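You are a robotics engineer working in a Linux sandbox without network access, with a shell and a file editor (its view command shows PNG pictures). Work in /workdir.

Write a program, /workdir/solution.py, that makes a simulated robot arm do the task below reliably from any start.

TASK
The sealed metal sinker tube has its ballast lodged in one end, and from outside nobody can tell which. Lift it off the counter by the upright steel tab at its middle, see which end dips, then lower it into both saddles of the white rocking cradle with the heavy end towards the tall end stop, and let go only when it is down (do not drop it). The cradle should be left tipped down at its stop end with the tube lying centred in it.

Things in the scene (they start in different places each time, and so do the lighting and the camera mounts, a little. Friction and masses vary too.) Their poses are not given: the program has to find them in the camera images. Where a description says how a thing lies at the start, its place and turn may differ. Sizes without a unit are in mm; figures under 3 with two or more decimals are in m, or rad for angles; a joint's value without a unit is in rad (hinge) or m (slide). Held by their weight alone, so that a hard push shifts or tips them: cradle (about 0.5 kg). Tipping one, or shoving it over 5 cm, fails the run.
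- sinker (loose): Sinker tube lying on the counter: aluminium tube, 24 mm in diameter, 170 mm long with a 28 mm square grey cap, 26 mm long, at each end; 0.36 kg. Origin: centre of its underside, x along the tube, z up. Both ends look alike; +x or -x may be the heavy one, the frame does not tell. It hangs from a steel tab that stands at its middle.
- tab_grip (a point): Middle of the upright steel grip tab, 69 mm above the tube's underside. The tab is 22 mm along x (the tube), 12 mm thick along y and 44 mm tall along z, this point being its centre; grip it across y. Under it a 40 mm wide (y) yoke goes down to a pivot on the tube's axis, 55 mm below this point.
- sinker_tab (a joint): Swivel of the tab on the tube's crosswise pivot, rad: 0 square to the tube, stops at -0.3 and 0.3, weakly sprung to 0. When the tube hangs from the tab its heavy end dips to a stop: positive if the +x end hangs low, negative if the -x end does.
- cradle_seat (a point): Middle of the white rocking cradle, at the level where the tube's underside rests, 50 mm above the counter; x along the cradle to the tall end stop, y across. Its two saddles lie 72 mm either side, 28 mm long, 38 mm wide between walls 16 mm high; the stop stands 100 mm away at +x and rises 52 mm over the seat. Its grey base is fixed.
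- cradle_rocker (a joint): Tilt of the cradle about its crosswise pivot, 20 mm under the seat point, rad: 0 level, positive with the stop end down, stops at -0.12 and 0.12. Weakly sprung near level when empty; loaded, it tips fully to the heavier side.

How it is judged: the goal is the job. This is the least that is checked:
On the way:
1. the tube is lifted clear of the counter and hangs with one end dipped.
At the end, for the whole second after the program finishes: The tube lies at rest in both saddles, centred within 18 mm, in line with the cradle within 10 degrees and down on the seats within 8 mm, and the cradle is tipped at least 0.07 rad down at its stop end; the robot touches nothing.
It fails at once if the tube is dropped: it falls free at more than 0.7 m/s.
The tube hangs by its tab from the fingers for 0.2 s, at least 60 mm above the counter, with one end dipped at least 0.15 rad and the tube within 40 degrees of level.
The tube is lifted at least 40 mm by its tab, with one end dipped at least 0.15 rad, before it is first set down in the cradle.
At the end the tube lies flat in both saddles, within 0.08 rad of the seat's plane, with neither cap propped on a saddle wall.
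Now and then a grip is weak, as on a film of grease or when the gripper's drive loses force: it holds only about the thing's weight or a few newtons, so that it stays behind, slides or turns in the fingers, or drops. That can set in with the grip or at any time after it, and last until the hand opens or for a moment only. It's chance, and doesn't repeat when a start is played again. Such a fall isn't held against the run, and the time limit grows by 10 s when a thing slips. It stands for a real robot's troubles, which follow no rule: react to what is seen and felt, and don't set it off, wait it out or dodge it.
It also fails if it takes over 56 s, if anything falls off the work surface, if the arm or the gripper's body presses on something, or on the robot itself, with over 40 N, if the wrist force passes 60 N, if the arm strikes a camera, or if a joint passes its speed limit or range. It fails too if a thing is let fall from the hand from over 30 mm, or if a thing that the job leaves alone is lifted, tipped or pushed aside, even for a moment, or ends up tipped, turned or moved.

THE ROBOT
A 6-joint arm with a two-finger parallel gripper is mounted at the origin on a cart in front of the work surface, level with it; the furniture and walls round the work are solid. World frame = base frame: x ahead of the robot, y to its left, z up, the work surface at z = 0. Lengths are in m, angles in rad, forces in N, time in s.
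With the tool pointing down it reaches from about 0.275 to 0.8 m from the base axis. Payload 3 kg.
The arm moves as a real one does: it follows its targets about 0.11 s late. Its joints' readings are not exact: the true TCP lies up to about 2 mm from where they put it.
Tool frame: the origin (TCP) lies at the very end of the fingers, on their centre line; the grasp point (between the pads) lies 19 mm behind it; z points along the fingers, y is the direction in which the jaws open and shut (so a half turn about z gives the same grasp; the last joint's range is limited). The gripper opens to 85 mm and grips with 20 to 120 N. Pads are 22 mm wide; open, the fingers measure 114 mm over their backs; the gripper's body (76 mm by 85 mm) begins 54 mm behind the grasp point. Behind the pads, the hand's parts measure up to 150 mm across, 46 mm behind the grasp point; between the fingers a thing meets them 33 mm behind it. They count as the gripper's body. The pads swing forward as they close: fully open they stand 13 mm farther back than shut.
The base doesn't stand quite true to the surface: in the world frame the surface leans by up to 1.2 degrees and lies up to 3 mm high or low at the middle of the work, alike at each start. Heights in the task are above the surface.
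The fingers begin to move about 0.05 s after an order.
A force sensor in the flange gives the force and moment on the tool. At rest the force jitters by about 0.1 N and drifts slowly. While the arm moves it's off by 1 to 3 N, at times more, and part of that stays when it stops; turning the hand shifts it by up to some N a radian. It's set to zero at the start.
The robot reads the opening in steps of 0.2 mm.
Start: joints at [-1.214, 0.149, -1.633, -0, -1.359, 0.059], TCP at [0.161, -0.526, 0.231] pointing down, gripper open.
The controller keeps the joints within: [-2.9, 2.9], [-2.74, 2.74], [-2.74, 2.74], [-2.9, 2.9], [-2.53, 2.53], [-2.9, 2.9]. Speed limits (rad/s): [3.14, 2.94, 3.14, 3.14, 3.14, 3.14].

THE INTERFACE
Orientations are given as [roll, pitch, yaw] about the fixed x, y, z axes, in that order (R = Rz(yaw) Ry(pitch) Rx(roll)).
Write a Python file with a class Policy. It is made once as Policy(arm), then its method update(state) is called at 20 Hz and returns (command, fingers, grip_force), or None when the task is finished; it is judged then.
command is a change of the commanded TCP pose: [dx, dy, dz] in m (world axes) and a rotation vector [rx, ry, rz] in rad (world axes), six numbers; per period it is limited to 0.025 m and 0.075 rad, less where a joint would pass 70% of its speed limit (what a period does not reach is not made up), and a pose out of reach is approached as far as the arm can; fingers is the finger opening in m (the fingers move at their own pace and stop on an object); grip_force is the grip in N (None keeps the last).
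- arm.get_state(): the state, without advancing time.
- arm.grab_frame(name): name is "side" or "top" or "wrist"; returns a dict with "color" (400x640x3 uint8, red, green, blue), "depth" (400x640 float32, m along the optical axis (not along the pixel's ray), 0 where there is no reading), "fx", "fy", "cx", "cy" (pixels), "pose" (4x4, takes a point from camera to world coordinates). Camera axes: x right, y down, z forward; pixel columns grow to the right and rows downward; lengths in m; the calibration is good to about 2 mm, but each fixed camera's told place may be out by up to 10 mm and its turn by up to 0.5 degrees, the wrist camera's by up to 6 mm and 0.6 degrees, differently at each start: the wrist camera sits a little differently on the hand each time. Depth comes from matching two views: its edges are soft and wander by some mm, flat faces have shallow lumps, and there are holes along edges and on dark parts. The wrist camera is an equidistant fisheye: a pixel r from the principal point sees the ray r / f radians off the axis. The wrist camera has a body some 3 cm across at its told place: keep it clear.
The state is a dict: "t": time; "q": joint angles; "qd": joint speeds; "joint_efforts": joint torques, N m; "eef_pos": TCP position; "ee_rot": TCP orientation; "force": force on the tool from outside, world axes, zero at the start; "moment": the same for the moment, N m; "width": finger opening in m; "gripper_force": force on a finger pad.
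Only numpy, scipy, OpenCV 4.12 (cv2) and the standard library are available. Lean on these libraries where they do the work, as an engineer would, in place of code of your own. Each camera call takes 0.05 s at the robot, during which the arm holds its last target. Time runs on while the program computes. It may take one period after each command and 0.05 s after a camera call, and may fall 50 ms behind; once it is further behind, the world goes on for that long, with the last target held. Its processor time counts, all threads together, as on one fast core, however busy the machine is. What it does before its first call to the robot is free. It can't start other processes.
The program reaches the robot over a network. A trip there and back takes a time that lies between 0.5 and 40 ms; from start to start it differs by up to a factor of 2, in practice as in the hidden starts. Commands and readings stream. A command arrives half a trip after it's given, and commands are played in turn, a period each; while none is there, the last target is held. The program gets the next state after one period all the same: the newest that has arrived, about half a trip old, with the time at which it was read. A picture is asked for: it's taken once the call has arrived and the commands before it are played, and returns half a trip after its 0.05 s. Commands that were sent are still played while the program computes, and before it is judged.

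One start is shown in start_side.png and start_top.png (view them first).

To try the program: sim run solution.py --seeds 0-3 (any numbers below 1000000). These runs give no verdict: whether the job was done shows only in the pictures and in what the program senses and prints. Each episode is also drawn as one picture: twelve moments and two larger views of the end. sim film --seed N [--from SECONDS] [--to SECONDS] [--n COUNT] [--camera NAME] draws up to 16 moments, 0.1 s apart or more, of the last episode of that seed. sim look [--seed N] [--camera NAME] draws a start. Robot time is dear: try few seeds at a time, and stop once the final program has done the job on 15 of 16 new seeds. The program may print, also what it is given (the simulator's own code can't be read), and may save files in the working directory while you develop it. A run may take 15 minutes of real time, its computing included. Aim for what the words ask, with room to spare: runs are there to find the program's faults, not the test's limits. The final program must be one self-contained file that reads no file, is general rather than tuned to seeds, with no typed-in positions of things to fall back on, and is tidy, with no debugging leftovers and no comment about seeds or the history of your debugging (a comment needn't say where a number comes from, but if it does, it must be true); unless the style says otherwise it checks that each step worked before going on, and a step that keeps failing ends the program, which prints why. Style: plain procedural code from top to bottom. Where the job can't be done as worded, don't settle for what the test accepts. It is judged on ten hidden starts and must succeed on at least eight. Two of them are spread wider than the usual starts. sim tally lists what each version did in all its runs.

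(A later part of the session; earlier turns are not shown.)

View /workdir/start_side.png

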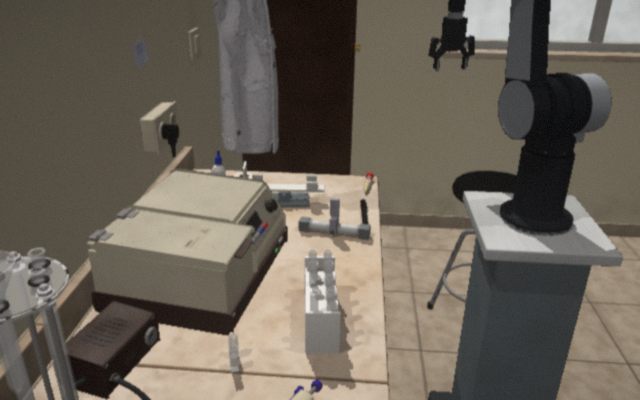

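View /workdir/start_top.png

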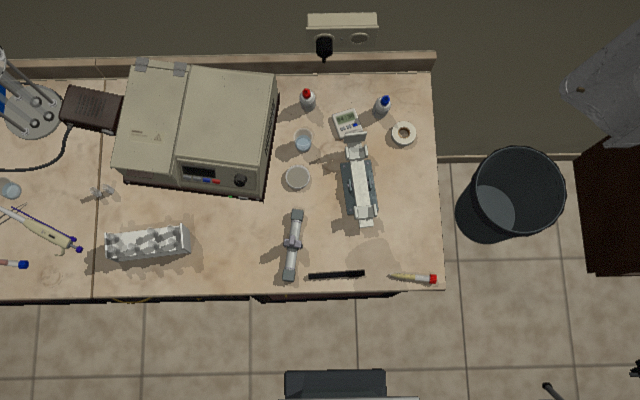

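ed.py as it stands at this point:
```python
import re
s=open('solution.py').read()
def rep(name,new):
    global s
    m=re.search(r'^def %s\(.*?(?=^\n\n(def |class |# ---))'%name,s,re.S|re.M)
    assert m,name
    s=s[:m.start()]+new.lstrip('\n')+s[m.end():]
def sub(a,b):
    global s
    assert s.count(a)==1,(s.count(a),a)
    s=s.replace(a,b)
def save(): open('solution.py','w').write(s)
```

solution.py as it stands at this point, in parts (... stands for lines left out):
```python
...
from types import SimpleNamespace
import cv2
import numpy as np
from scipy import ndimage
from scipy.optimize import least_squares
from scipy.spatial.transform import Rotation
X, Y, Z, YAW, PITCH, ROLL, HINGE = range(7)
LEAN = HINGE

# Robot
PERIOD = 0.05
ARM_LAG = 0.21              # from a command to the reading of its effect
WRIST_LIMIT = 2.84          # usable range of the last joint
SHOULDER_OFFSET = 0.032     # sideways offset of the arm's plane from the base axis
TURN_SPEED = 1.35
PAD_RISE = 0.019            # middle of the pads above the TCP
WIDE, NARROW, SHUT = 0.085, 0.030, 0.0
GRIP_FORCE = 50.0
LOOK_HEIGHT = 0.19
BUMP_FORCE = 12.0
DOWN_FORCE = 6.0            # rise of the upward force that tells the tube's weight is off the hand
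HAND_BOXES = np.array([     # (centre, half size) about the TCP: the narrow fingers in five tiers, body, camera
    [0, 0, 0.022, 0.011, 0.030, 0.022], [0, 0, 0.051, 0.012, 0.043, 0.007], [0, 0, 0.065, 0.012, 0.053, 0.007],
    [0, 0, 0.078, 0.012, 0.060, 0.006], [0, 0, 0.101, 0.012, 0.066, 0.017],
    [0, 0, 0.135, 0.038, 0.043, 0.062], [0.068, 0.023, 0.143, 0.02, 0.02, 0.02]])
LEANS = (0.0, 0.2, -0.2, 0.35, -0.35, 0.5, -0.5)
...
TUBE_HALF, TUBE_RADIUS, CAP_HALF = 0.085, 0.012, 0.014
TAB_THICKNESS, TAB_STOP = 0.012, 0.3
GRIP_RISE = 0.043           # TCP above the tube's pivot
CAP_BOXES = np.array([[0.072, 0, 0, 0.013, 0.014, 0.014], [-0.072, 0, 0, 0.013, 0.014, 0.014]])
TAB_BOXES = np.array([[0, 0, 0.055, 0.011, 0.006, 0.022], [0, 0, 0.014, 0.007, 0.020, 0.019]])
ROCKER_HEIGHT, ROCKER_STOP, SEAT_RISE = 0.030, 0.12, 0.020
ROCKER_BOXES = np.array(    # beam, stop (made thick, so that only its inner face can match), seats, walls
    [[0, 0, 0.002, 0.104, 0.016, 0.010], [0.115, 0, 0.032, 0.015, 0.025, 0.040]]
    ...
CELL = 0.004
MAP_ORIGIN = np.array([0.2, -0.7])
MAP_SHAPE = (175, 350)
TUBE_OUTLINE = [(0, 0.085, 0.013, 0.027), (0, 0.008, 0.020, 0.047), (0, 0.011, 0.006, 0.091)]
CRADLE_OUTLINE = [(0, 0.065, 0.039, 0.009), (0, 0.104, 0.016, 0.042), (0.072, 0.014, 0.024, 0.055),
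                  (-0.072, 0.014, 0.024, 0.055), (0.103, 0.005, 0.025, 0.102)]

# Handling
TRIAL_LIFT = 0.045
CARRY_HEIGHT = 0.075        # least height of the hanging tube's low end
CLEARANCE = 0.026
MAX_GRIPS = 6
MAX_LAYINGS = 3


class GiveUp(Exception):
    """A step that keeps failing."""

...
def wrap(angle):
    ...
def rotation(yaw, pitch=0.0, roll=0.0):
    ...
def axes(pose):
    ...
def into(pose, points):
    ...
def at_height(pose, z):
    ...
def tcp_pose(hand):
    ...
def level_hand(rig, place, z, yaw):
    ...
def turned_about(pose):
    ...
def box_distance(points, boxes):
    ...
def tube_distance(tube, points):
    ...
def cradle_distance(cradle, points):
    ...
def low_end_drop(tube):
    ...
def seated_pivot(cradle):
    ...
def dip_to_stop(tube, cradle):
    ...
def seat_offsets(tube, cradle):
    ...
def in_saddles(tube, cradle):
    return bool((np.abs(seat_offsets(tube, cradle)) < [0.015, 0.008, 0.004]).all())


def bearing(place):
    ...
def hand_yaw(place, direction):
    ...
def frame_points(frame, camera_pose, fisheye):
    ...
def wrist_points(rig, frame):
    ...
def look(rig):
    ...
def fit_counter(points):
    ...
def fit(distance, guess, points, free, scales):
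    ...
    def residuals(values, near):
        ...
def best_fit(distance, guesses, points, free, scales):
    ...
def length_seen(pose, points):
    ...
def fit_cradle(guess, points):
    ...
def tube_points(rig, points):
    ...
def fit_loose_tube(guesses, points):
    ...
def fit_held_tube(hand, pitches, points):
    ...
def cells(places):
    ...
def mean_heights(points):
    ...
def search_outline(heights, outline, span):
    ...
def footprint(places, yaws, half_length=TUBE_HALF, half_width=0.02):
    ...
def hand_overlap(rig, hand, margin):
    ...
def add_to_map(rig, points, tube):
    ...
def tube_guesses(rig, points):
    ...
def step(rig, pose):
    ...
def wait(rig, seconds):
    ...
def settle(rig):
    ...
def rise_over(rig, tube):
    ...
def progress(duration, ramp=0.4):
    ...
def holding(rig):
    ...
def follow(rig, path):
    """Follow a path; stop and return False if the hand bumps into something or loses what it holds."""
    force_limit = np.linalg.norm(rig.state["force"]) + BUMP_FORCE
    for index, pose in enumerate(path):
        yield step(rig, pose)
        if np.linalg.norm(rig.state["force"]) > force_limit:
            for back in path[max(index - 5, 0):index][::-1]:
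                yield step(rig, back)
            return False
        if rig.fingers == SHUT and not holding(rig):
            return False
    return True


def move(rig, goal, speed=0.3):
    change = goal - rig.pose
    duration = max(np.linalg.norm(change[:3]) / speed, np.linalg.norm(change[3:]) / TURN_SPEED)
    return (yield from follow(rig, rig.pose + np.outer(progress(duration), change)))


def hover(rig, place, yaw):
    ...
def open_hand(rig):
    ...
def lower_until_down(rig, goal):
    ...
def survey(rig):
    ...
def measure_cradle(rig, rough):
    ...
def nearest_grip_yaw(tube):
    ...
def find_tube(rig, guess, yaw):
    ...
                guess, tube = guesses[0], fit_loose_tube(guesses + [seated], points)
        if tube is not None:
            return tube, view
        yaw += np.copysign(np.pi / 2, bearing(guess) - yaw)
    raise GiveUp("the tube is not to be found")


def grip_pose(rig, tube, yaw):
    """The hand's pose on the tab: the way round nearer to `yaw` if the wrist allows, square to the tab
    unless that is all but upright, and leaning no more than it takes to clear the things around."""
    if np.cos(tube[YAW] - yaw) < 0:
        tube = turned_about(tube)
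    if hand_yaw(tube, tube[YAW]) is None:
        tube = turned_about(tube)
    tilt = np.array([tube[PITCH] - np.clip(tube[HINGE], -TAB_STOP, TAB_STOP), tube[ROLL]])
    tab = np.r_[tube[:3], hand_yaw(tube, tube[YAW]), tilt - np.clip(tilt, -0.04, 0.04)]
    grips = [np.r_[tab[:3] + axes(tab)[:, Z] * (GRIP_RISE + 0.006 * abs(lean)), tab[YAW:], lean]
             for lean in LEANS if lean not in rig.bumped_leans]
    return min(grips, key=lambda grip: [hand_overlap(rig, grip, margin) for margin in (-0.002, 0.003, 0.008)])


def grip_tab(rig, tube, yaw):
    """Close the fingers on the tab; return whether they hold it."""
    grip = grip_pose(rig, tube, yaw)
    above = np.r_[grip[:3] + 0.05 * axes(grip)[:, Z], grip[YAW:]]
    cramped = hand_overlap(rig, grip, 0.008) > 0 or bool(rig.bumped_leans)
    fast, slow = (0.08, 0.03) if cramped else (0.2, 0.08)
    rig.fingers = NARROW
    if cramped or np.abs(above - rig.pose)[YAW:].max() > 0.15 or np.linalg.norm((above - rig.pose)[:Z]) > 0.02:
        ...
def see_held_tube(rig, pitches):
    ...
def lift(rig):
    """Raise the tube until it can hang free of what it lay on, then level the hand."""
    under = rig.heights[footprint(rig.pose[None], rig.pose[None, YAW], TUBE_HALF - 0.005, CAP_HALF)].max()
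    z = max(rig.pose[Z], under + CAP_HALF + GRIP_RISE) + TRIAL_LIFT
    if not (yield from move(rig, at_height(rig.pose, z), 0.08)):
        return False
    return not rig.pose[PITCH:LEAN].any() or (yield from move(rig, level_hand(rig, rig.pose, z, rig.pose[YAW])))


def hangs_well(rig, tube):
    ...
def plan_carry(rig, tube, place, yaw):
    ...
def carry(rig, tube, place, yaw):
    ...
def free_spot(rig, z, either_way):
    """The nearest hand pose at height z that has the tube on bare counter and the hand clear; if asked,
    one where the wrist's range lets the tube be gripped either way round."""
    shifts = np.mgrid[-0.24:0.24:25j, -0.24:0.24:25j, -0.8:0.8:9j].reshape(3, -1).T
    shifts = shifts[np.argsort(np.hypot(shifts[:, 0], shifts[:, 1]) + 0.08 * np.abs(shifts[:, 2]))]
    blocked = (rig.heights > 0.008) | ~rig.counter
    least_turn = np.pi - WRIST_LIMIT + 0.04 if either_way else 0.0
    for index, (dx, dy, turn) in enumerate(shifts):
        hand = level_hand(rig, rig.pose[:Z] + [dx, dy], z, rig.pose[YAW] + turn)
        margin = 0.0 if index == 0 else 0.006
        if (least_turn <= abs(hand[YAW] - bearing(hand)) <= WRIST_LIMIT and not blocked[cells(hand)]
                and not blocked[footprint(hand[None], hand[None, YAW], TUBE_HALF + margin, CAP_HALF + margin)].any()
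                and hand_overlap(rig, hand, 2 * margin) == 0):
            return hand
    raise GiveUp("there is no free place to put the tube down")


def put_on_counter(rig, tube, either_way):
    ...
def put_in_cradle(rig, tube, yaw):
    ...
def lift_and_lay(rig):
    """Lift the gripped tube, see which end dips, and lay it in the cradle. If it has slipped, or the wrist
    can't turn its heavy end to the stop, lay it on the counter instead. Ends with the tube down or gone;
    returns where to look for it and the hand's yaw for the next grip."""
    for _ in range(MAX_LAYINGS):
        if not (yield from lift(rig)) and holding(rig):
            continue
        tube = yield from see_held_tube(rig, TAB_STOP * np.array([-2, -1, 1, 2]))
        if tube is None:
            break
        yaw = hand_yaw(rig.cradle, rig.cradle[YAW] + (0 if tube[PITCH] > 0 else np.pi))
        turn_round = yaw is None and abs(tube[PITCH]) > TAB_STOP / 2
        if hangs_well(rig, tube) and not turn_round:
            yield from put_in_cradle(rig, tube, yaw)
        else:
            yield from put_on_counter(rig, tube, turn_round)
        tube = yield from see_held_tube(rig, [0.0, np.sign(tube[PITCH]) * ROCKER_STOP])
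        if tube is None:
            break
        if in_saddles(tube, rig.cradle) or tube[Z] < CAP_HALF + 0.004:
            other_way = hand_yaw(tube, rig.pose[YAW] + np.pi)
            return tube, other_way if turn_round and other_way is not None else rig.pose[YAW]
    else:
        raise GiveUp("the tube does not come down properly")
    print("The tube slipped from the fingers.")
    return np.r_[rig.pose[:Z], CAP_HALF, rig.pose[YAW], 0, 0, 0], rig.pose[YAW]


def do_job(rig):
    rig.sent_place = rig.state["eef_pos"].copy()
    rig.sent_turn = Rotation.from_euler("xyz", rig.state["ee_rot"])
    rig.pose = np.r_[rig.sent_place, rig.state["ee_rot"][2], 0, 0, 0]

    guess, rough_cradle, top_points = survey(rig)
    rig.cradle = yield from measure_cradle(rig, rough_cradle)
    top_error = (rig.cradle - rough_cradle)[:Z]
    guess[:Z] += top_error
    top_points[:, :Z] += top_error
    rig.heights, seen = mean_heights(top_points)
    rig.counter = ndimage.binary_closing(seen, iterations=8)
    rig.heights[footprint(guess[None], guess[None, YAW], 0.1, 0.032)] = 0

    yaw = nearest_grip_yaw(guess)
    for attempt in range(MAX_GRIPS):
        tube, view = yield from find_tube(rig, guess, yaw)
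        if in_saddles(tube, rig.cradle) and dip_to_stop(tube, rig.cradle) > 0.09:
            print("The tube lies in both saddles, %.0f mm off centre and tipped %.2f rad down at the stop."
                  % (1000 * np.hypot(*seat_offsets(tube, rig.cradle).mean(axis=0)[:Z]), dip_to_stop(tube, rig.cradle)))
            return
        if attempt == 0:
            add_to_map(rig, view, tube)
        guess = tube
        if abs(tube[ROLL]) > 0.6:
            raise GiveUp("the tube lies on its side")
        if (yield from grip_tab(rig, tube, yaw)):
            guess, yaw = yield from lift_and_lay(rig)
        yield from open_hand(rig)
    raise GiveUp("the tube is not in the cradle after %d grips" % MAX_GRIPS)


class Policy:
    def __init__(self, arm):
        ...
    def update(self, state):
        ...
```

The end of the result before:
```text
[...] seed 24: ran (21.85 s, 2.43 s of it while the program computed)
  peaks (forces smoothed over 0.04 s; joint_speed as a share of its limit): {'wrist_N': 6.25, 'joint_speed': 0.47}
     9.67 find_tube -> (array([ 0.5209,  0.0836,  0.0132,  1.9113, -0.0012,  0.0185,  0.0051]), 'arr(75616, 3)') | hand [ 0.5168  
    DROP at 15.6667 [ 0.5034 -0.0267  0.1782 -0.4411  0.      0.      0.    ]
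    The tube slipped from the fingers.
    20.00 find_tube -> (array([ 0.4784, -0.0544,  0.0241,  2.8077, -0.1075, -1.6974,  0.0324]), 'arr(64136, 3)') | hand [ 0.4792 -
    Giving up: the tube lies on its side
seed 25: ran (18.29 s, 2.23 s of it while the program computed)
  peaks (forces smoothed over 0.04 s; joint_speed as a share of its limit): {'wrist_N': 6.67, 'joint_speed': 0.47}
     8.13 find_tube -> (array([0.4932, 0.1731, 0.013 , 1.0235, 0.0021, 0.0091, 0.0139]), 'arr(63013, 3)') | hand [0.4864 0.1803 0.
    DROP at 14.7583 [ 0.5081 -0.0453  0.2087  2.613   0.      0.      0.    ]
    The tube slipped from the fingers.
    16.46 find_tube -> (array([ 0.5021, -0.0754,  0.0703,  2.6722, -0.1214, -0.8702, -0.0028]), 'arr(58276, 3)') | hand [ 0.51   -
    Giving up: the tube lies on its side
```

```bash
cd /workdir; grep -E "^ *log|drawn" out.txt; python3 - <<'E'
import re,pickle,cv2,numpy as np
L=re.findall(r'log (logs/\S+)',open('out.txt').read()); r=[]
for i in (2,5,6,1):
    d=pickle.load(open(L[i],'rb')); f=d['frames'][-1 if i!=1 else 5][1]
    r.append(cv2.resize(f['color'][30:330,130:530,::-1],None,fx=1.8,fy=1.8))
cv2.imwrite('m.png',np.vstack([np.hstack(r[:2]),np.hstack(r[2:])]))
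E
```

View /workdir/m.png

```text
    log logs/276492.pkl
seed 104 drawn, picture: /workdir/pics/film_71_104.png
    log logs/308314.pkl
    log logs/300517.pkl
    log logs/301382.pkl
    log logs/284498.pkl
    log logs/298685.pkl
    log logs/282538.pkl
seed 20 drawn, picture: /workdir/pics/film_77_20.png
seed 21 drawn, picture: /workdir/pics/film_77_21.png
seed 22 drawn, picture: /workdir/pics/film_77_22.png
seed 23 drawn, picture: /workdir/pics/film_77_23.png
seed 24 drawn, picture: /workdir/pics/film_77_24.png
seed 25 drawn, picture: /workdir/pics/film_77_25.png
```

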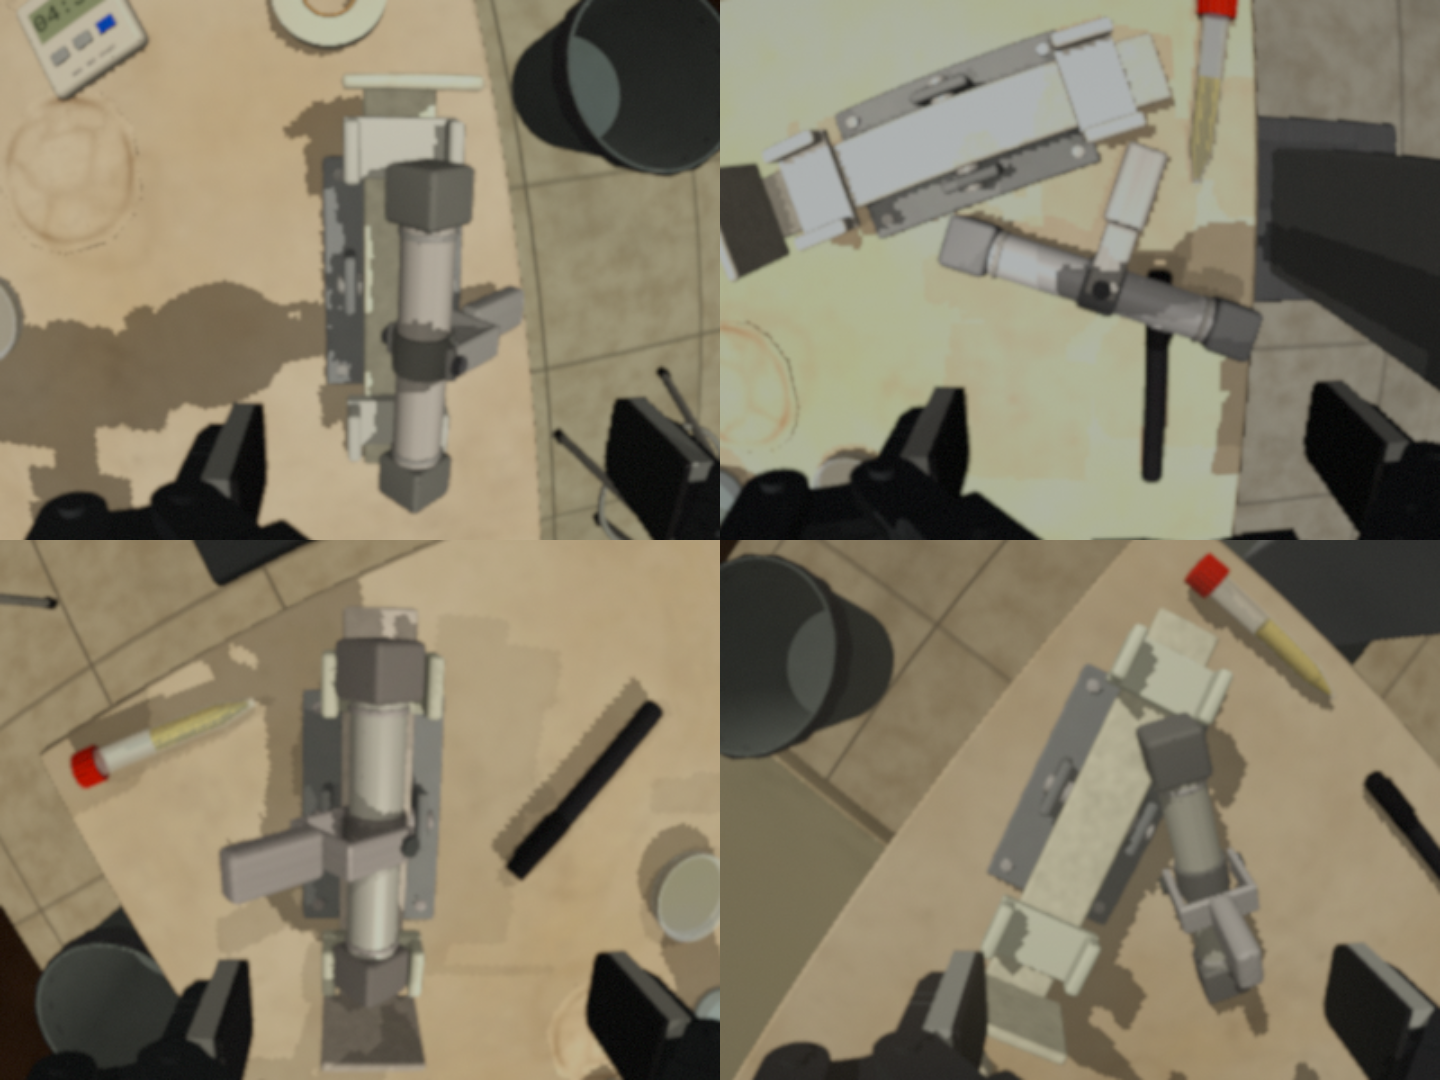

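```bash
cd /workdir; python3 - <<'E'
import ed
from ed import rep,sub
sub('''        if abs(tube[ROLL]) > 0.6:
            raise GiveUp("the tube lies on its side")''','''        if abs(tube[ROLL]) > MAX_ROLL:
            raise GiveUp("the tube lies on its side, where the fingers can't get across its tab")''')
sub("MAX_GRIPS = 6","MAX_ROLL = 1.0              # of a fallen tube whose tab the hand can still take\nMAX_GRIPS = 6")
sub('''    under = rig.heights[footprint(rig.pose[None], rig.pose[None, YAW], TUBE_HALF - 0.005, CAP_HALF)].max()
''','''    half_width = CAP_HALF + GRIP_RISE * abs(np.sin(rig.pose[ROLL]))
    under = rig.heights[footprint(rig.pose[None], rig.pose[None, YAW], TUBE_HALF - 0.005, half_width)].max()
''')
ed.save()
E
cat solution.py dbg_tail.py > dbg.py; sed 's/%55+14/%40+28/' inj_tail.py | cat dbg.py - > inj.py
sim run inj.py --seeds 25 | grep -v -e open_hand | cut -c1-170
python3 - <<'E'
import pickle,glob
for fn in glob.glob('logs/*'):
    L=pickle.load(open(fn,'rb'))['log']; w=[round(s['t'],2) for s,p,f in L if f==0 and .0095<s['width']<.0125 and s['gripper_force']<15]
    if len(w)>4: print(fn,w)
E
```

```text
seed 25: ran (26.63 s, 2.1 s of it while the program computed)
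  peaks (forces smoothed over 0.04 s; joint_speed as a share of its limit): {'wrist_N': 6.77, 'joint_speed': 0.47}
  printed:
     6.16 measure_cradle -> [ 0.5064 -0.0715  0.03    5.8239  0.      0.     -0.0171] | hand [ 0.5084 -0.076   0.1955  1.0472] w 0.0850 g 0 F [-0.6  1.1  0.3]
     7.93 find_tube -> (array([0.4931, 0.1737, 0.0131, 1.0265, 0.0037, 0.0051, 0.0167]), 'arr(62913, 3)') | hand [0.4864 0.1805 0.19   1.0472] w 0.0850 g 0 F [ 0.1 -0.2  
    10.43 grip_tab -> True | hand [0.4931 0.1737 0.0561 1.0265] w 0.0113 g 53 F [-0.7 -0.4  7.5]
    12.12 see_held_tube -> [ 0.4926  0.1727  0.0594  1.0265 -0.2965  0.     -0.2753] | hand [0.4931 0.1737 0.102  1.0265] w 0.0113 g 52 F [ 0.4 -0.3 -2.5]
          in hand [ -1.1  -0.1 -42.6] dyaw 0.000 M [ 0.0056 -0.0809  0.0012]
    DROP at 14.5167 [ 0.5081 -0.045   0.2086  2.61    0.      0.      0.    ]
    14.92 carry -> False | hand [ 0.51   -0.0729  0.2089  2.6823] w 0.0063 g 0 F [-0.8  1.4  1.2]
    15.32 see_held_tube -> None | hand [ 0.51   -0.0729  0.2089  2.6823] w 0.0000 g 0 F [-0.4  1.6  1. ]
    The tube slipped from the fingers.
    16.27 find_tube -> (array([ 0.5018, -0.0748,  0.0703,  2.6708, -0.1228, -0.8843,  0.0009]), 'arr(58138, 3)') | hand [ 0.51   -0.0729  0.19    2.6823] w 0.0850 g 0 F [
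          seat offs mm [[-7.5, -5.8, 5.4], [-7.4, -4.2, 5.9]] tilt 0.127
    21.39 grip_tab -> False | hand [ 0.4894 -0.1045  0.0987  2.6708] w 0.0000 g 0 F [-0.6  1.4  1. ]
    Giving up: the arm does not reach its target
    log logs/282538.pkl
seed 25 drawn, picture: /workdir/pics/film_78_25.png
1 run
```

```bash
cd /workdir; python3 - <<'E'
import pickle,numpy as np
np.set_printoptions(precision=3,suppress=True,linewidth=200)
d=pickle.load(open('logs/282538.pkl','rb'))
for st,p,f in d['log'][::4]:
    if st['t']>16.2: print('%.2f'%st['t'],p,st['eef_pos'],st['ee_rot'],st['q'],st['force'].round(1))
E
```

```text
16.22 [ 0.51  -0.073  0.19   2.682  0.     0.     0.   ] [ 0.508 -0.075  0.185] [3.127 0.004 2.682] [-0.091  0.079 -1.803  0.013 -1.251 -2.777] [0.  1.  0.7]
17.04 [ 0.508 -0.078  0.19   2.681 -0.006 -0.06   0.   ] [ 0.508 -0.075  0.185] [3.127 0.005 2.684] [-0.091  0.079 -1.804  0.013 -1.249 -2.779] [-0.   0.7  0.8]
17.24 [ 0.498 -0.096  0.19   2.678 -0.029 -0.292  0.   ] [ 0.504 -0.078  0.181] [ 3.059 -0.009  2.689] [-0.141  0.071 -1.814  0.085 -1.24  -2.856] [0.6 1.  0.5]
17.44 [ 0.487 -0.116  0.19   2.675 -0.055 -0.552  0.   ] [ 0.503 -0.056  0.191] [ 2.894 -0.033  2.616] [-0.203  0.028 -1.84   0.26  -1.235 -2.897] [-1.8  2.  -1. ]
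17.64 [ 0.477 -0.134  0.19   2.672 -0.078 -0.784  0.   ] [ 0.507 -0.023  0.214] [ 2.716 -0.082  2.532] [-0.251 -0.018 -1.861  0.45  -1.249 -2.899] [-0.1  0.9  0.6]
17.84 [ 0.475 -0.139  0.19   2.671 -0.084 -0.844  0.   ] [0.509 0.001 0.24 ] [ 2.567 -0.153  2.473] [-0.304 -0.052 -1.876  0.614 -1.287 -2.899] [0.1 0.7 1.3]
18.04 [ 0.475 -0.139  0.181  2.671 -0.084 -0.844  0.   ] [0.509 0.006 0.249] [ 2.523 -0.178  2.458] [-0.323 -0.061 -1.88   0.663 -1.303 -2.899] [-0.3  0.5  1.3]
18.24 [ 0.475 -0.139  0.148  2.671 -0.084 -0.844  0.   ] [0.507 0.008 0.245] [ 2.523 -0.182  2.453] [-0.322 -0.061 -1.891  0.666 -1.295 -2.899] [-0.6  0.8  1.1]
18.44 [ 0.475 -0.139  0.132  2.671 -0.084 -0.844  0.   ] [0.511 0.015 0.22 ] [ 2.533 -0.181  2.439] [-0.299 -0.042 -1.92   0.666 -1.236 -2.899] [-0.5  1.3 -0.6]
18.64 [ 0.475 -0.138  0.131  2.671 -0.084 -0.844  0.   ] [0.511 0.02  0.205] [ 2.542 -0.187  2.438] [-0.284 -0.025 -1.933  0.666 -1.21  -2.9  ] [0.3 0.6 1.1]
18.84 [ 0.479 -0.13   0.123  2.671 -0.084 -0.844  0.   ] [0.513 0.022 0.204] [ 2.541 -0.183  2.439] [-0.279 -0.023 -1.933  0.667 -1.203 -2.9  ] [-0.4 -0.1  1.3]
19.04 [ 0.483 -0.119  0.113  2.671 -0.084 -0.844  0.   ] [0.516 0.03  0.196] [ 2.541 -0.184  2.439] [-0.26  -0.011 -1.939  0.672 -1.179 -2.897] [-0.5  0.5  1.8]
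19.24 [ 0.488 -0.109  0.103  2.671 -0.084 -0.844  0.   ] [0.52  0.041 0.185] [ 2.541 -0.185  2.439] [-0.235  0.005 -1.945  0.679 -1.148 -2.89 ] [-0.9  0.4  1.5]
19.44 [ 0.489 -0.105  0.099  2.671 -0.084 -0.844  0.   ] [0.525 0.051 0.176] [ 2.541 -0.186  2.438] [-0.212  0.021 -1.949  0.686 -1.119 -2.886] [-0.6  0.4  1.3]
19.64 [ 0.489 -0.105  0.099  2.671 -0.084 -0.844  0.   ] [0.526 0.055 0.172] [ 2.542 -0.186  2.438] [-0.203  0.028 -1.95   0.689 -1.108 -2.884] [-0.7  0.8  1.4]
19.84 [ 0.489 -0.105  0.099  2.671 -0.084 -0.844  0.   ] [0.527 0.055 0.172] [ 2.541 -0.186  2.438] [-0.203  0.028 -1.95   0.689 -1.107 -2.884] [-0.8  1.3  0.9]
20.04 [ 0.489 -0.105  0.099  2.671 -0.084 -0.844  0.   ] [0.527 0.055 0.172] [ 2.541 -0.186  2.438] [-0.203  0.028 -1.95   0.689 -1.107 -2.884] [-0.7  1.4  0.9]
20.24 [ 0.489 -0.105  0.099  2.671 -0.084 -0.844  0.   ] [0.527 0.055 0.172] [ 2.541 -0.186  2.438] [-0.203  0.028 -1.95   0.689 -1.107 -2.884] [-0.8  1.5  1. ]
20.44 [ 0.489 -0.105  0.099  2.671 -0.084 -0.844  0.   ] [0.527 0.055 0.172] [ 2.541 -0.186  2.438] [-0.203  0.028 -1.95   0.689 -1.107 -2.884] [-0.9  1.5  1. ]
20.64 [ 0.489 -0.105  0.099  2.671 -0.084 -0.844  0.   ] [0.527 0.055 0.172] [ 2.541 -0.186  2.438] [-0.203  0.028 -1.95   0.689 -1.107 -2.884] [-0.5  1.3  0.9]
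20.84 [ 0.489 -0.105  0.099  2.671 -0.084 -0.844  0.   ] [0.527 0.055 0.172] [ 2.541 -0.186  2.438] [-0.203  0.028 -1.95   0.689 -1.107 -2.884] [-0.5  1.3  1. ]
21.04 [ 0.489 -0.105  0.099  2.671 -0.084 -0.844  0.   ] [0.527 0.055 0.172] [ 2.541 -0.186  2.438] [-0.203  0.028 -1.95   0.689 -1.107 -2.884] [-0.5  1.3  1.2]
21.24 [ 0.489 -0.105  0.099  2.671 -0.084 -0.844  0.   ] [0.527 0.055 0.172] [ 2.541 -0.186  2.438] [-0.203  0.028 -1.95   0.689 -1.107 -2.884] [-0.5  1.3  1.3]
21.44 [ 0.489 -0.105  0.099  2.671 -0.084 -0.844  0.   ] [0.527 0.055 0.172] [ 2.541 -0.186  2.438] [-0.203  0.028 -1.95   0.689 -1.107 -2.884] [-0.6  1.2  1. ]
21.64 [ 0.489 -0.105  0.099  2.671 -0.084 -0.844  0.   ] [0.527 0.055 0.172] [ 2.541 -0.186  2.438] [-0.203  0.028 -1.95   0.689 -1.107 -2.884] [-0.8  1.   1.1]
21.84 [ 0.489 -0.105  0.109  2.671 -0.084 -0.844  0.   ] [0.527 0.055 0.172] [ 2.542 -0.186  2.438] [-0.203  0.028 -1.95   0.689 -1.107 -2.883] [-0.5  1.3  1. ]
22.04 [ 0.489 -0.105  0.15   2.671 -0.084 -0.844  0.   ] [0.524 0.057 0.178] [ 2.543 -0.2    2.43 ] [-0.203  0.019 -1.948  0.688 -1.123 -2.862] [-0.4  0.6 -1.9]
22.24 [ 0.489 -0.105  0.185  2.671 -0.084 -0.844  0.   ] [0.525 0.056 0.221] [ 2.54  -0.193  2.434] [-0.203 -0.031 -1.906  0.663 -1.191 -2.807] [-1.1  0.5  0.9]
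22.44 [ 0.489 -0.104  0.19   2.671 -0.084 -0.843  0.   ] [0.526 0.055 0.256] [ 2.539 -0.188  2.437] [-0.203 -0.065 -1.866  0.646 -1.246 -2.764] [-0.2  0.8  1.3]
22.64 [ 0.491 -0.101  0.19   2.672 -0.073 -0.738  0.   ] [0.525 0.054 0.262] [ 2.547 -0.187  2.433] [-0.199 -0.069 -1.856  0.635 -1.256 -2.748] [-0.6  0.1  1.6]
22.84 [ 0.495 -0.092  0.19   2.676 -0.048 -0.487  0.   ] [0.525 0.057 0.265] [ 2.656 -0.151  2.421] [-0.122 -0.068 -1.822  0.505 -1.256 -2.633] [-0.5  1.   1.4]
23.04 [ 0.498 -0.083  0.19   2.679 -0.023 -0.227  0.   ] [0.53  0.066 0.268] [ 2.879 -0.061  2.416] [ 0.046 -0.024 -1.739  0.238 -1.291 -2.413] [-0.9  1.5  0.2]
23.24 [ 0.501 -0.076  0.19   2.682 -0.003 -0.028  0.   ] [0.534 0.075 0.268] [3.121 0.029 2.425] [ 0.206  0.075 -1.64  -0.01  -1.393 -2.217] [0.1 0.4 0.5]
23.44 [ 0.502 -0.075  0.19   2.682 -0.    -0.     0.   ] [0.537 0.083 0.267] [-2.983  0.093  2.443] [ 0.308  0.175 -1.559 -0.163 -1.494 -2.108] [0.7 1.4 1. ]
23.64 [ 0.502 -0.075  0.19   2.682 -0.    -0.     0.   ] [0.538 0.084 0.266] [-2.947  0.105  2.445] [ 0.324  0.196 -1.545 -0.19  -1.515 -2.088] [-0.4  0.6  1.6]
23.84 [ 0.502 -0.075  0.19   2.682 -0.    -0.     0.   ] [0.538 0.083 0.265] [-2.944  0.103  2.453] [ 0.323  0.197 -1.545 -0.191 -1.516 -2.098] [-0.4  6.5  3. ]
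24.04 [ 0.502 -0.075  0.19   2.682 -0.    -0.     0.   ] [0.533 0.065 0.254] [-2.975  0.082  2.496] [ 0.278  0.162 -1.601 -0.166 -1.466 -2.187] [-0.7  0.8  0.5]
24.24 [ 0.502 -0.075  0.19   2.682 -0.    -0.     0.   ] [0.534 0.064 0.254] [-2.983  0.08   2.498] [ 0.273  0.158 -1.605 -0.16  -1.459 -2.195] [-0.2  0.5  1. ]
24.44 [ 0.502 -0.075  0.19   2.682 -0.    -0.     0.   ] [0.533 0.063 0.253] [-2.984  0.078  2.497] [ 0.27   0.155 -1.608 -0.158 -1.458 -2.196] [-0.8  1.   1. ]
24.64 [ 0.502 -0.075  0.19   2.682 -0.    -0.     0.   ] [0.528 0.044 0.243] [-3.023  0.057  2.536] [ 0.218  0.121 -1.657 -0.124 -1.412 -2.292] [-1.1  0.7 -0.2]
24.84 [ 0.502 -0.075  0.19   2.682 -0.    -0.     0.   ] [0.528 0.042 0.243] [-3.029  0.057  2.542] [ 0.211  0.117 -1.661 -0.12  -1.408 -2.306] [0.2 1.6 0.8]
25.04 [ 0.502 -0.075  0.19   2.682 -0.    -0.     0.   ] [0.526 0.03  0.235] [-3.059  0.041  2.579] [ 0.172  0.1   -1.69  -0.09  -1.377 -2.387] [0.2 0.2 0.5]
25.24 [ 0.502 -0.075  0.19   2.682 -0.    -0.     0.   ] [0.524 0.023 0.234] [-3.069  0.037  2.588] [ 0.154  0.091 -1.702 -0.081 -1.368 -2.415] [0.3 1.2 0.7]
```

```bash
cd /workdir; python3 - <<'E'
import ed
from ed import rep,sub
rep('hand_yaw','''
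def hand_yaw(place, direction, pitch=0.0, roll=0.0):
    """Unwrapped yaw that points the hand's x axis in a direction, or None if the wrist can't turn there.
    Tilting the hand out of the arm's plane uses up some of the last joint's range."""
    turn = wrap(direction - bearing(place))
    sideways = abs(pitch * np.sin(turn)) + abs(roll * np.cos(turn))
    return bearing(place) + turn if abs(turn) + sideways <= WRIST_LIMIT else None
''')
rep('grip_pose','''
def grip_pose(rig, tube, yaw):
    """The hand's pose on the tab: the way round nearer to `yaw` if the wrist allows, square to the tab
    unless that is all but upright, and leaning no more than it takes to clear the things around."""
    grips = []
    for way in sorted((tube, turned_about(tube)), key=lambda way: -np.cos(way[YAW] - yaw)):
        tilt = np.array([way[PITCH] - np.clip(way[HINGE], -TAB_STOP, TAB_STOP), way[ROLL]])
        pitch, roll = tilt - np.clip(tilt, -0.04, 0.04)
        for lean in LEANS:
            grip_yaw = hand_yaw(way, way[YAW], pitch + lean, roll)
            if grip_yaw is not None and lean not in rig.bumped_leans:
                place = way[:3] + rotation(grip_yaw, pitch, roll)[:, Z] * (GRIP_RISE + 0.006 * abs(lean))
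                grips.append(np.r_[place, grip_yaw, pitch, roll, lean])
        if grips:
            return min(grips, key=lambda grip: [hand_overlap(rig, grip, margin) for margin in (-0.002, 0.003, 0.008)])
    raise GiveUp("the hand can't get at the tab")
''')
sub("(0 if tube[PITCH] > 0 else np.pi))","(0 if tube[PITCH] > 0 else np.pi), rig.pose[LEAN])")
sub('''    for index, pose in enumerate(path):
        yield step(rig, pose)
''','''    trail = [rig.state["eef_pos"].copy()]
    for index, pose in enumerate(path):
        yield step(rig, pose)
        trail.append(rig.sent_place)
        if np.linalg.norm(np.array(trail) - rig.state["eef_pos"], axis=1).min() > 0.04:
            raise GiveUp("the arm does not follow its path")
''')
sub('''    duration = max(np.linalg.norm(change[:3]) / speed, np.linalg.norm(change[3:]) / TURN_SPEED)
''','''    wrist_turn = abs(bearing(goal) - bearing(rig.pose) - change[YAW])
    duration = max(np.linalg.norm(change[:3]) / speed, np.linalg.norm(change[3:]) / TURN_SPEED,
                   wrist_turn / WRIST_SPEED, np.linalg.norm(change[PITCH:]) / TILT_SPEED)
''')
sub("TURN_SPEED = 1.35","TURN_SPEED, TILT_SPEED, WRIST_SPEED = 1.35, 0.8, 1.7")
sub("least_turn = np.pi - WRIST_LIMIT + 0.04","least_turn = np.pi - WRIST_LIMIT + 0.06")
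ed.save()
E
awk 'length>120{print FILENAME": "FNR}' solution.py; cat solution.py dbg_tail.py > dbg.py; sed 's/%55+14/%40+28/' inj_tail.py | cat dbg.py - > inj.py
sim run inj.py --seeds 25 | grep -v -e open_hand -e "in hand" | cut -c1-170
```

```text
seed 25: ran (35.1 s, 3.12 s of it while the program computed)
  peaks (forces smoothed over 0.04 s; joint_speed as a share of its limit): {'wrist_N': 11.03, 'joint_speed': 0.47}
  printed:
     6.22 measure_cradle -> [ 0.5064 -0.0716  0.03    5.8276  0.      0.     -0.0166] | hand [ 0.5084 -0.076   0.1955  1.0472] w 0.0850 g 0 F [-0.8  0.7  1. ]
     7.93 find_tube -> (array([ 0.4929,  0.1734,  0.013 ,  1.0288,  0.0042, -0.0213,  0.0129]), 'arr(62874, 3)') | hand [0.4864 0.1804 0.19   1.0472] w 0.0850 g 0 F [ 0. 
    10.47 grip_tab -> True | hand [0.4929 0.1734 0.056  1.0288] w 0.0113 g 53 F [-0.7  0.6  7.7]
    12.29 see_held_tube -> [ 0.4926  0.1725  0.0594  1.0288 -0.296   0.     -0.2916] | hand [0.4929 0.1734 0.102  1.0288] w 0.0113 g 52 F [-0.  -0.2 -3.1]
    DROP at 14.6917 [ 0.5081 -0.0452  0.2085  2.6137  0.      0.      0.    ]
    15.09 carry -> False | hand [ 0.51   -0.073   0.2088  2.6861] w 0.0063 g 0 F [-0.3  1.   1.7]
    15.39 see_held_tube -> None | hand [ 0.51   -0.073   0.2088  2.6861] w 0.0000 g 0 F [-0.4  1.1  1.1]
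    The tube slipped from the fingers.
    16.34 find_tube -> (array([ 0.5021, -0.075 ,  0.0703,  2.6708, -0.1213, -0.8911, -0.0152]), 'arr(58268, 3)') | hand [ 0.51   -0.073   0.19    2.6861] w 0.0850 g 0 F [
          seat offs mm [[-7.9, -3.2, 5.6], [-7.9, -2.2, 5.7]] tilt 0.122
    21.93 grip_tab -> True | hand [ 0.4891 -0.1046  0.0986 -0.4708] w 0.0113 g 49 F [ 0.8 -1.5  3.1]
    25.57 see_held_tube -> [ 0.4915 -0.1062  0.1156 -0.4708  0.3227  0.      0.315 ] | hand [ 0.4891 -0.1046  0.157  -0.4708] w 0.0113 g 48 F [-0.  -0.5 -2.2]
    27.18 carry -> True | hand [ 0.5097 -0.0758  0.2096 -0.4639] w 0.0113 g 48 F [ 0.3  0.1 -2.3]
    27.70 see_held_tube -> [ 0.5108 -0.0765  0.1674 -0.4639  0.3261  0.      0.3148] | hand [ 0.5097 -0.0758  0.2096 -0.4639] w 0.0113 g 48 F [-0.4 -0.3 -1.9]
    31.40 lower_until_down -> None | hand [ 0.5085 -0.0752  0.1071 -0.4639] w 0.0113 g 50 F [-2.8  1.9 10.7]
    32.00 see_held_tube -> [ 0.5094 -0.0755  0.0645 -0.4639  0.1252  0.      0.1015] | hand [ 0.5085 -0.0752  0.1071 -0.4639] w 0.0113 g 50 F [-3.   2.1 11.6]
    33.60 find_tube -> (array([ 0.5101, -0.0752,  0.0639, -0.4781,  0.1207,  0.0067,  0.052 ]), 'arr(66428, 3)') | hand [ 0.5094 -0.0755  0.19   -0.4639] w 0.0850 g 0 F [
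          seat offs mm [[0.1, -0.3, 0.1], [0.1, 1.7, 0.2]] tilt 0.122
    The tube lies in both saddles, 1 mm off centre and tipped 0.12 rad down at the stop.
    log logs/282538.pkl
seed 25 drawn, picture: /workdir/pics/film_79_25.png
1 run
```

```bash
cd /workdir; python3 - <<'E'
import ed
from ed import sub
sub("    return bool((np.abs(seat_offsets(tube, cradle)) < [0.015, 0.008, 0.004]).all())","    return abs(tube[ROLL]) < 0.1 and (np.abs(seat_offsets(tube, cradle)) < [0.015, 0.008, 0.004]).all()")
ed.save()
E
python3 -m pyflakes solution.py 2>/dev/null; for c in $(grep -oE "^[A-Z_, ]+ =" solution.py | tr -d '=,'); do [ $(grep -cw $c solution.py) -lt 2 ] && echo unused $c; done; sim run solution.py --seeds 5000-5007 | grep -v printed
```

```text
seed 5000: ran (23.17 s, 2.02 s of it while the program computed)
  peaks (forces smoothed over 0.04 s; joint_speed as a share of its limit): {'wrist_N': 7.67, 'joint_speed': 0.42}
    The tube lies in both saddles, 1 mm off centre and tipped 0.12 rad down at the stop.
seed 5001: ran (23.99 s, 1.88 s of it while the program computed)
  peaks (forces smoothed over 0.04 s; joint_speed as a share of its limit): {'wrist_N': 7.72, 'joint_speed': 0.51}
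    The tube lies in both saddles, 0 mm off centre and tipped 0.12 rad down at the stop.
seed 5002: ran (24.71 s, 2.02 s of it while the program computed)
  peaks (forces smoothed over 0.04 s; joint_speed as a share of its limit): {'wrist_N': 11.82, 'joint_speed': 0.49}
    The tube lies in both saddles, 0 mm off centre and tipped 0.12 rad down at the stop.
seed 5003: ran (25.52 s, 2.02 s of it while the program computed)
  peaks (forces smoothed over 0.04 s; joint_speed as a share of its limit): {'wrist_N': 8.33, 'joint_speed': 0.42}
    The tube lies in both saddles, 0 mm off centre and tipped 0.12 rad down at the stop.
seed 5004: ran (23.02 s, 2.2 s of it while the program computed)
  peaks (forces smoothed over 0.04 s; joint_speed as a share of its limit): {'wrist_N': 6.96, 'joint_speed': 0.52}
    The tube lies in both saddles, 1 mm off centre and tipped 0.12 rad down at the stop.
seed 5005: ran (22.7 s, 2.22 s of it while the program computed)
  peaks (forces smoothed over 0.04 s; joint_speed as a share of its limit): {'wrist_N': 9.8, 'joint_speed': 0.49}
    The tube lies in both saddles, 0 mm off centre and tipped 0.12 rad down at the stop.
seed 5006: ran (24.34 s, 2.16 s of it while the program computed)
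  peaks (forces smoothed over 0.04 s; joint_speed as a share of its limit): {'wrist_N': 9.68, 'joint_speed': 0.52}
    The tube lies in both saddles, 2 mm off centre and tipped 0.12 rad down at the stop.
seed 5007: ran (25.07 s, 2.19 s of it while the program computed)
  peaks (forces smoothed over 0.04 s; joint_speed as a share of its limit): {'wrist_N': 7.66, 'joint_speed': 0.53}
    The tube lies in both saddles, 1 mm off centre and tipped 0.12 rad down at the stop.
seed 5000 drawn, picture: /workdir/pics/film_87_5000.png
seed 5001 drawn, picture: /workdir/pics/film_87_5001.png
seed 5002 drawn, picture: /workdir/pics/film_87_5002.png
seed 5003 drawn, picture: /workdir/pics/film_87_5003.png
seed 5004 drawn, picture: /workdir/pics/film_87_5004.png
seed 5005 drawn, picture: /workdir/pics/film_87_5005.png
seed 5006 drawn, picture: /workdir/pics/film_87_5006.png
seed 5007 drawn, picture: /workdir/pics/film_87_5007.png
8 run
```

```bash
cd /workdir; sim run solution.py --seeds 5008-5015 | grep -v -e printed -e drawn; python3 - <<'E'
import cv2,glob,numpy as np
r=[]
for s in range(5000,5016):
    im=cv2.imread(glob.glob('pics/film_*_%d.png'%s)[0]); r.append(cv2.resize(im[745:1025,130:480],None,fx=1.1,fy=1.1))
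cv2.imwrite('m.png',np.vstack([np.hstack(r[i:i+4]) for i in range(0,16,4)]))
E
```

View /workdir/m.png

```text
seed 5008: ran (24.04 s, 2.2 s of it while the program computed)
  peaks (forces smoothed over 0.04 s; joint_speed as a share of its limit): {'wrist_N': 8.86, 'joint_speed': 0.53}
    The tube lies in both saddles, 1 mm off centre and tipped 0.12 rad down at the stop.
seed 5009: ran (25.62 s, 2.11 s of it while the program computed)
  peaks (forces smoothed over 0.04 s; joint_speed as a share of its limit): {'wrist_N': 6.68, 'joint_speed': 0.42}
    The tube lies in both saddles, 1 mm off centre and tipped 0.12 rad down at the stop.
seed 5010: ran (23.58 s, 2.08 s of it while the program computed)
  peaks (forces smoothed over 0.04 s; joint_speed as a share of its limit): {'wrist_N': 8.49, 'joint_speed': 0.42}
    The tube lies in both saddles, 2 mm off centre and tipped 0.12 rad down at the stop.
seed 5011: ran (24.52 s, 2.1 s of it while the program computed)
  peaks (forces smoothed over 0.04 s; joint_speed as a share of its limit): {'wrist_N': 9.77, 'joint_speed': 0.54}
    The tube lies in both saddles, 0 mm off centre and tipped 0.12 rad down at the stop.
seed 5012: ran (24.4 s, 2.15 s of it while the program computed)
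  peaks (forces smoothed over 0.04 s; joint_speed as a share of its limit): {'wrist_N': 5.12, 'joint_speed': 0.53}
    The tube lies in both saddles, 2 mm off centre and tipped 0.12 rad down at the stop.
seed 5013: ran (24.14 s, 2.13 s of it while the program computed)
  peaks (forces smoothed over 0.04 s; joint_speed as a share of its limit): {'wrist_N': 7.42, 'joint_speed': 0.47}
    The tube lies in both saddles, 1 mm off centre and tipped 0.12 rad down at the stop.
seed 5014: ran (24.48 s, 2.23 s of it while the program computed)
  peaks (forces smoothed over 0.04 s; joint_speed as a share of its limit): {'wrist_N': 12.52, 'joint_speed': 0.54}
    The tube lies in both saddles, 1 mm off centre and tipped 0.12 rad down at the stop.
seed 5015: ran (38.32 s, 2.76 s of it while the program computed)
  peaks (forces smoothed over 0.04 s; joint_speed as a share of its limit): {'wrist_N': 15.43, 'joint_speed': 0.5}
    The tube lies in both saddles, 1 mm off centre and tipped 0.12 rad down at the stop.
8 run
```

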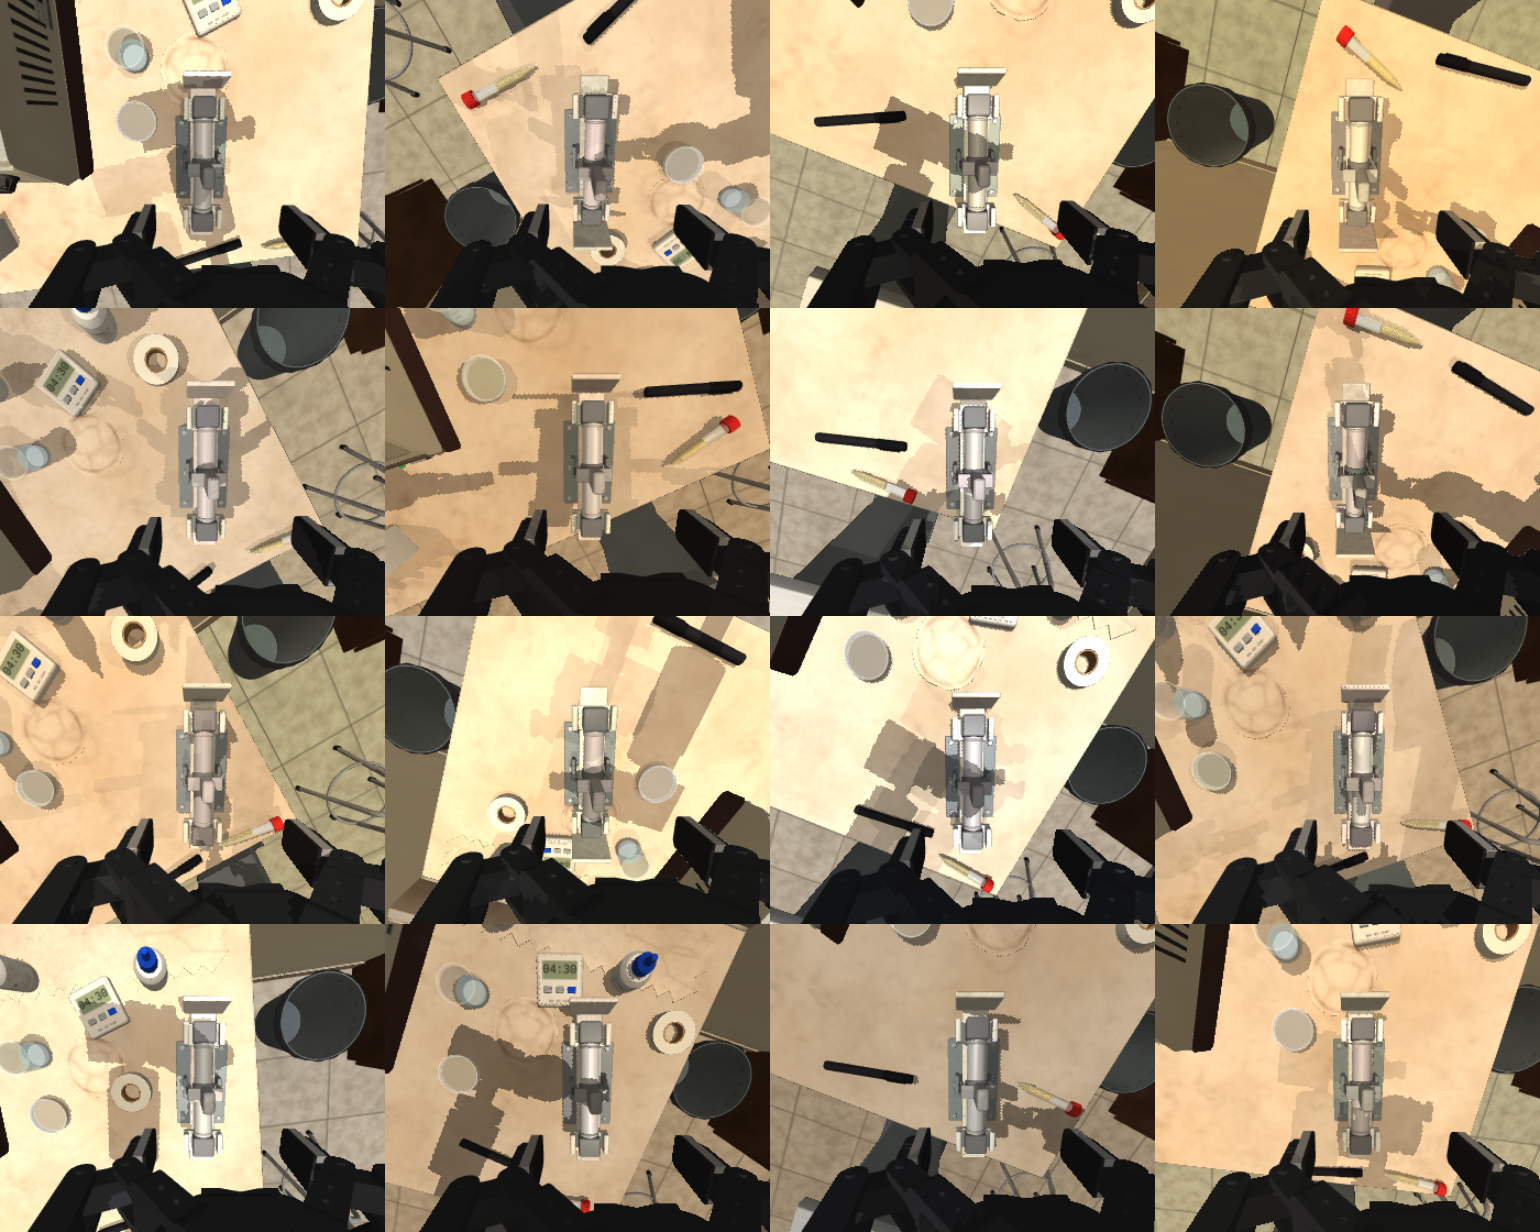

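```bash
cd /workdir; sim tally | tail -40; cp pics/film_*_5015.png pics/last.png; mkdir -p dev; mv cap* c2_* dbg* inj* t[123].py top.py tops* off*.py geo*.py viz.py tr.py ih.py mp.py chk.py ed.py replay.py shove.py synth.py logs looks.txt out.txt m.png dev/; rm -rf __pycache__; ls; grep -nE "seed|open\(|pickle" solution.py; wc -l solution.py
```

View /workdir/pics/last.png

```text
versions 1-7: 56 runs
version 8, dbg.py: 2 runs, on seeds 104-105; peak wrist force 11 N, highest fall 0 mm, largest shift of a thing to be left alone 0 mm
version 9, t1.py: 1 runs, on seeds 113; peak wrist force 5 N, highest fall 0 mm, largest shift of a thing to be left alone 0 mm
version 10, t2.py: 1 runs, on seeds 8; peak wrist force 6 N, highest fall 0 mm, largest shift of a thing to be left alone 0 mm
version 11, t3.py: 1 runs, on seeds 2; peak wrist force 62 N, highest fall 0 mm, largest shift of a thing to be left alone 0 mm
version 12, dbg.py: 1 runs, on seeds 104; peak wrist force 18 N, highest fall 0 mm, largest shift of a thing to be left alone 0 mm
version 13, t3.py: 1 runs, on seeds 2; peak wrist force 25 N, highest fall 0 mm, largest shift of a thing to be left alone 0 mm
version 14, dbg.py: 7 runs, on seeds 104,200-205; peak wrist force 19 N, highest fall 0 mm, largest shift of a thing to be left alone 0 mm
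version 15, dbg.py: 1 runs, on seeds 104; peak wrist force 9 N, highest fall 0 mm, largest shift of a thing to be left alone 0 mm
version 16, inj.py: 6 runs, on seeds 20-25; peak wrist force 9 N, highest fall 90 mm, largest shift of a thing to be left alone 4 mm
version 17, inj.py: 1 runs, on seeds 25; peak wrist force 7 N, highest fall 58 mm, largest shift of a thing to be left alone 0 mm
version 18, inj.py: 1 runs, on seeds 25; peak wrist force 11 N, highest fall 58 mm, largest shift of a thing to be left alone 0 mm
version 19, solution.py as it stands: 16 runs, on seeds 5000-5015; peak wrist force 15 N, highest fall 0 mm, largest shift of a thing to be left alone 0 mm
dev
pics
solution.py
start_side.png
start_top.png
792 solution.py
```

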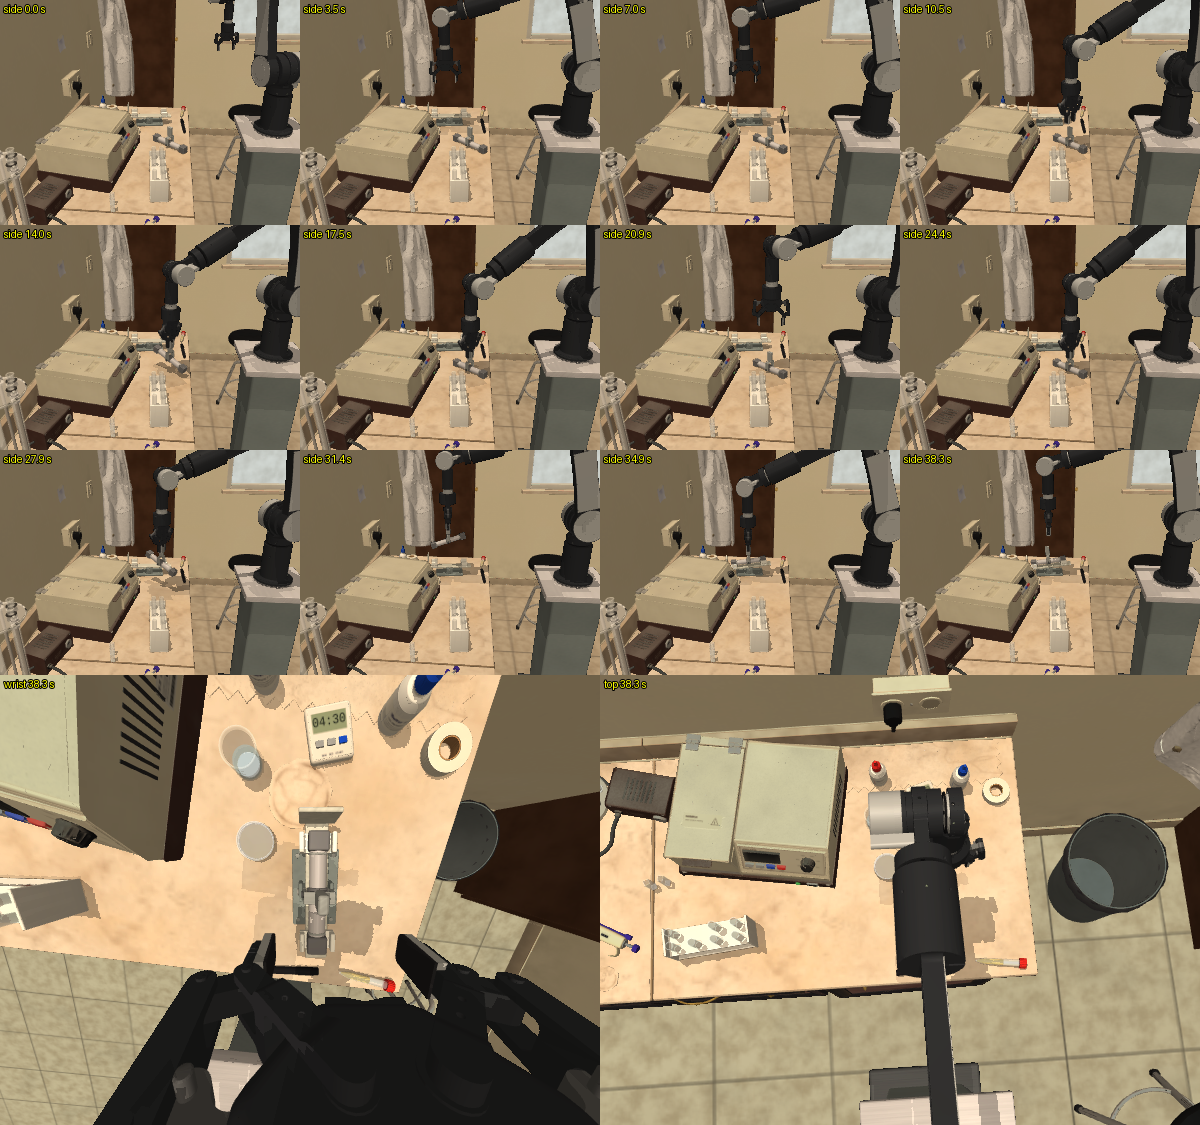

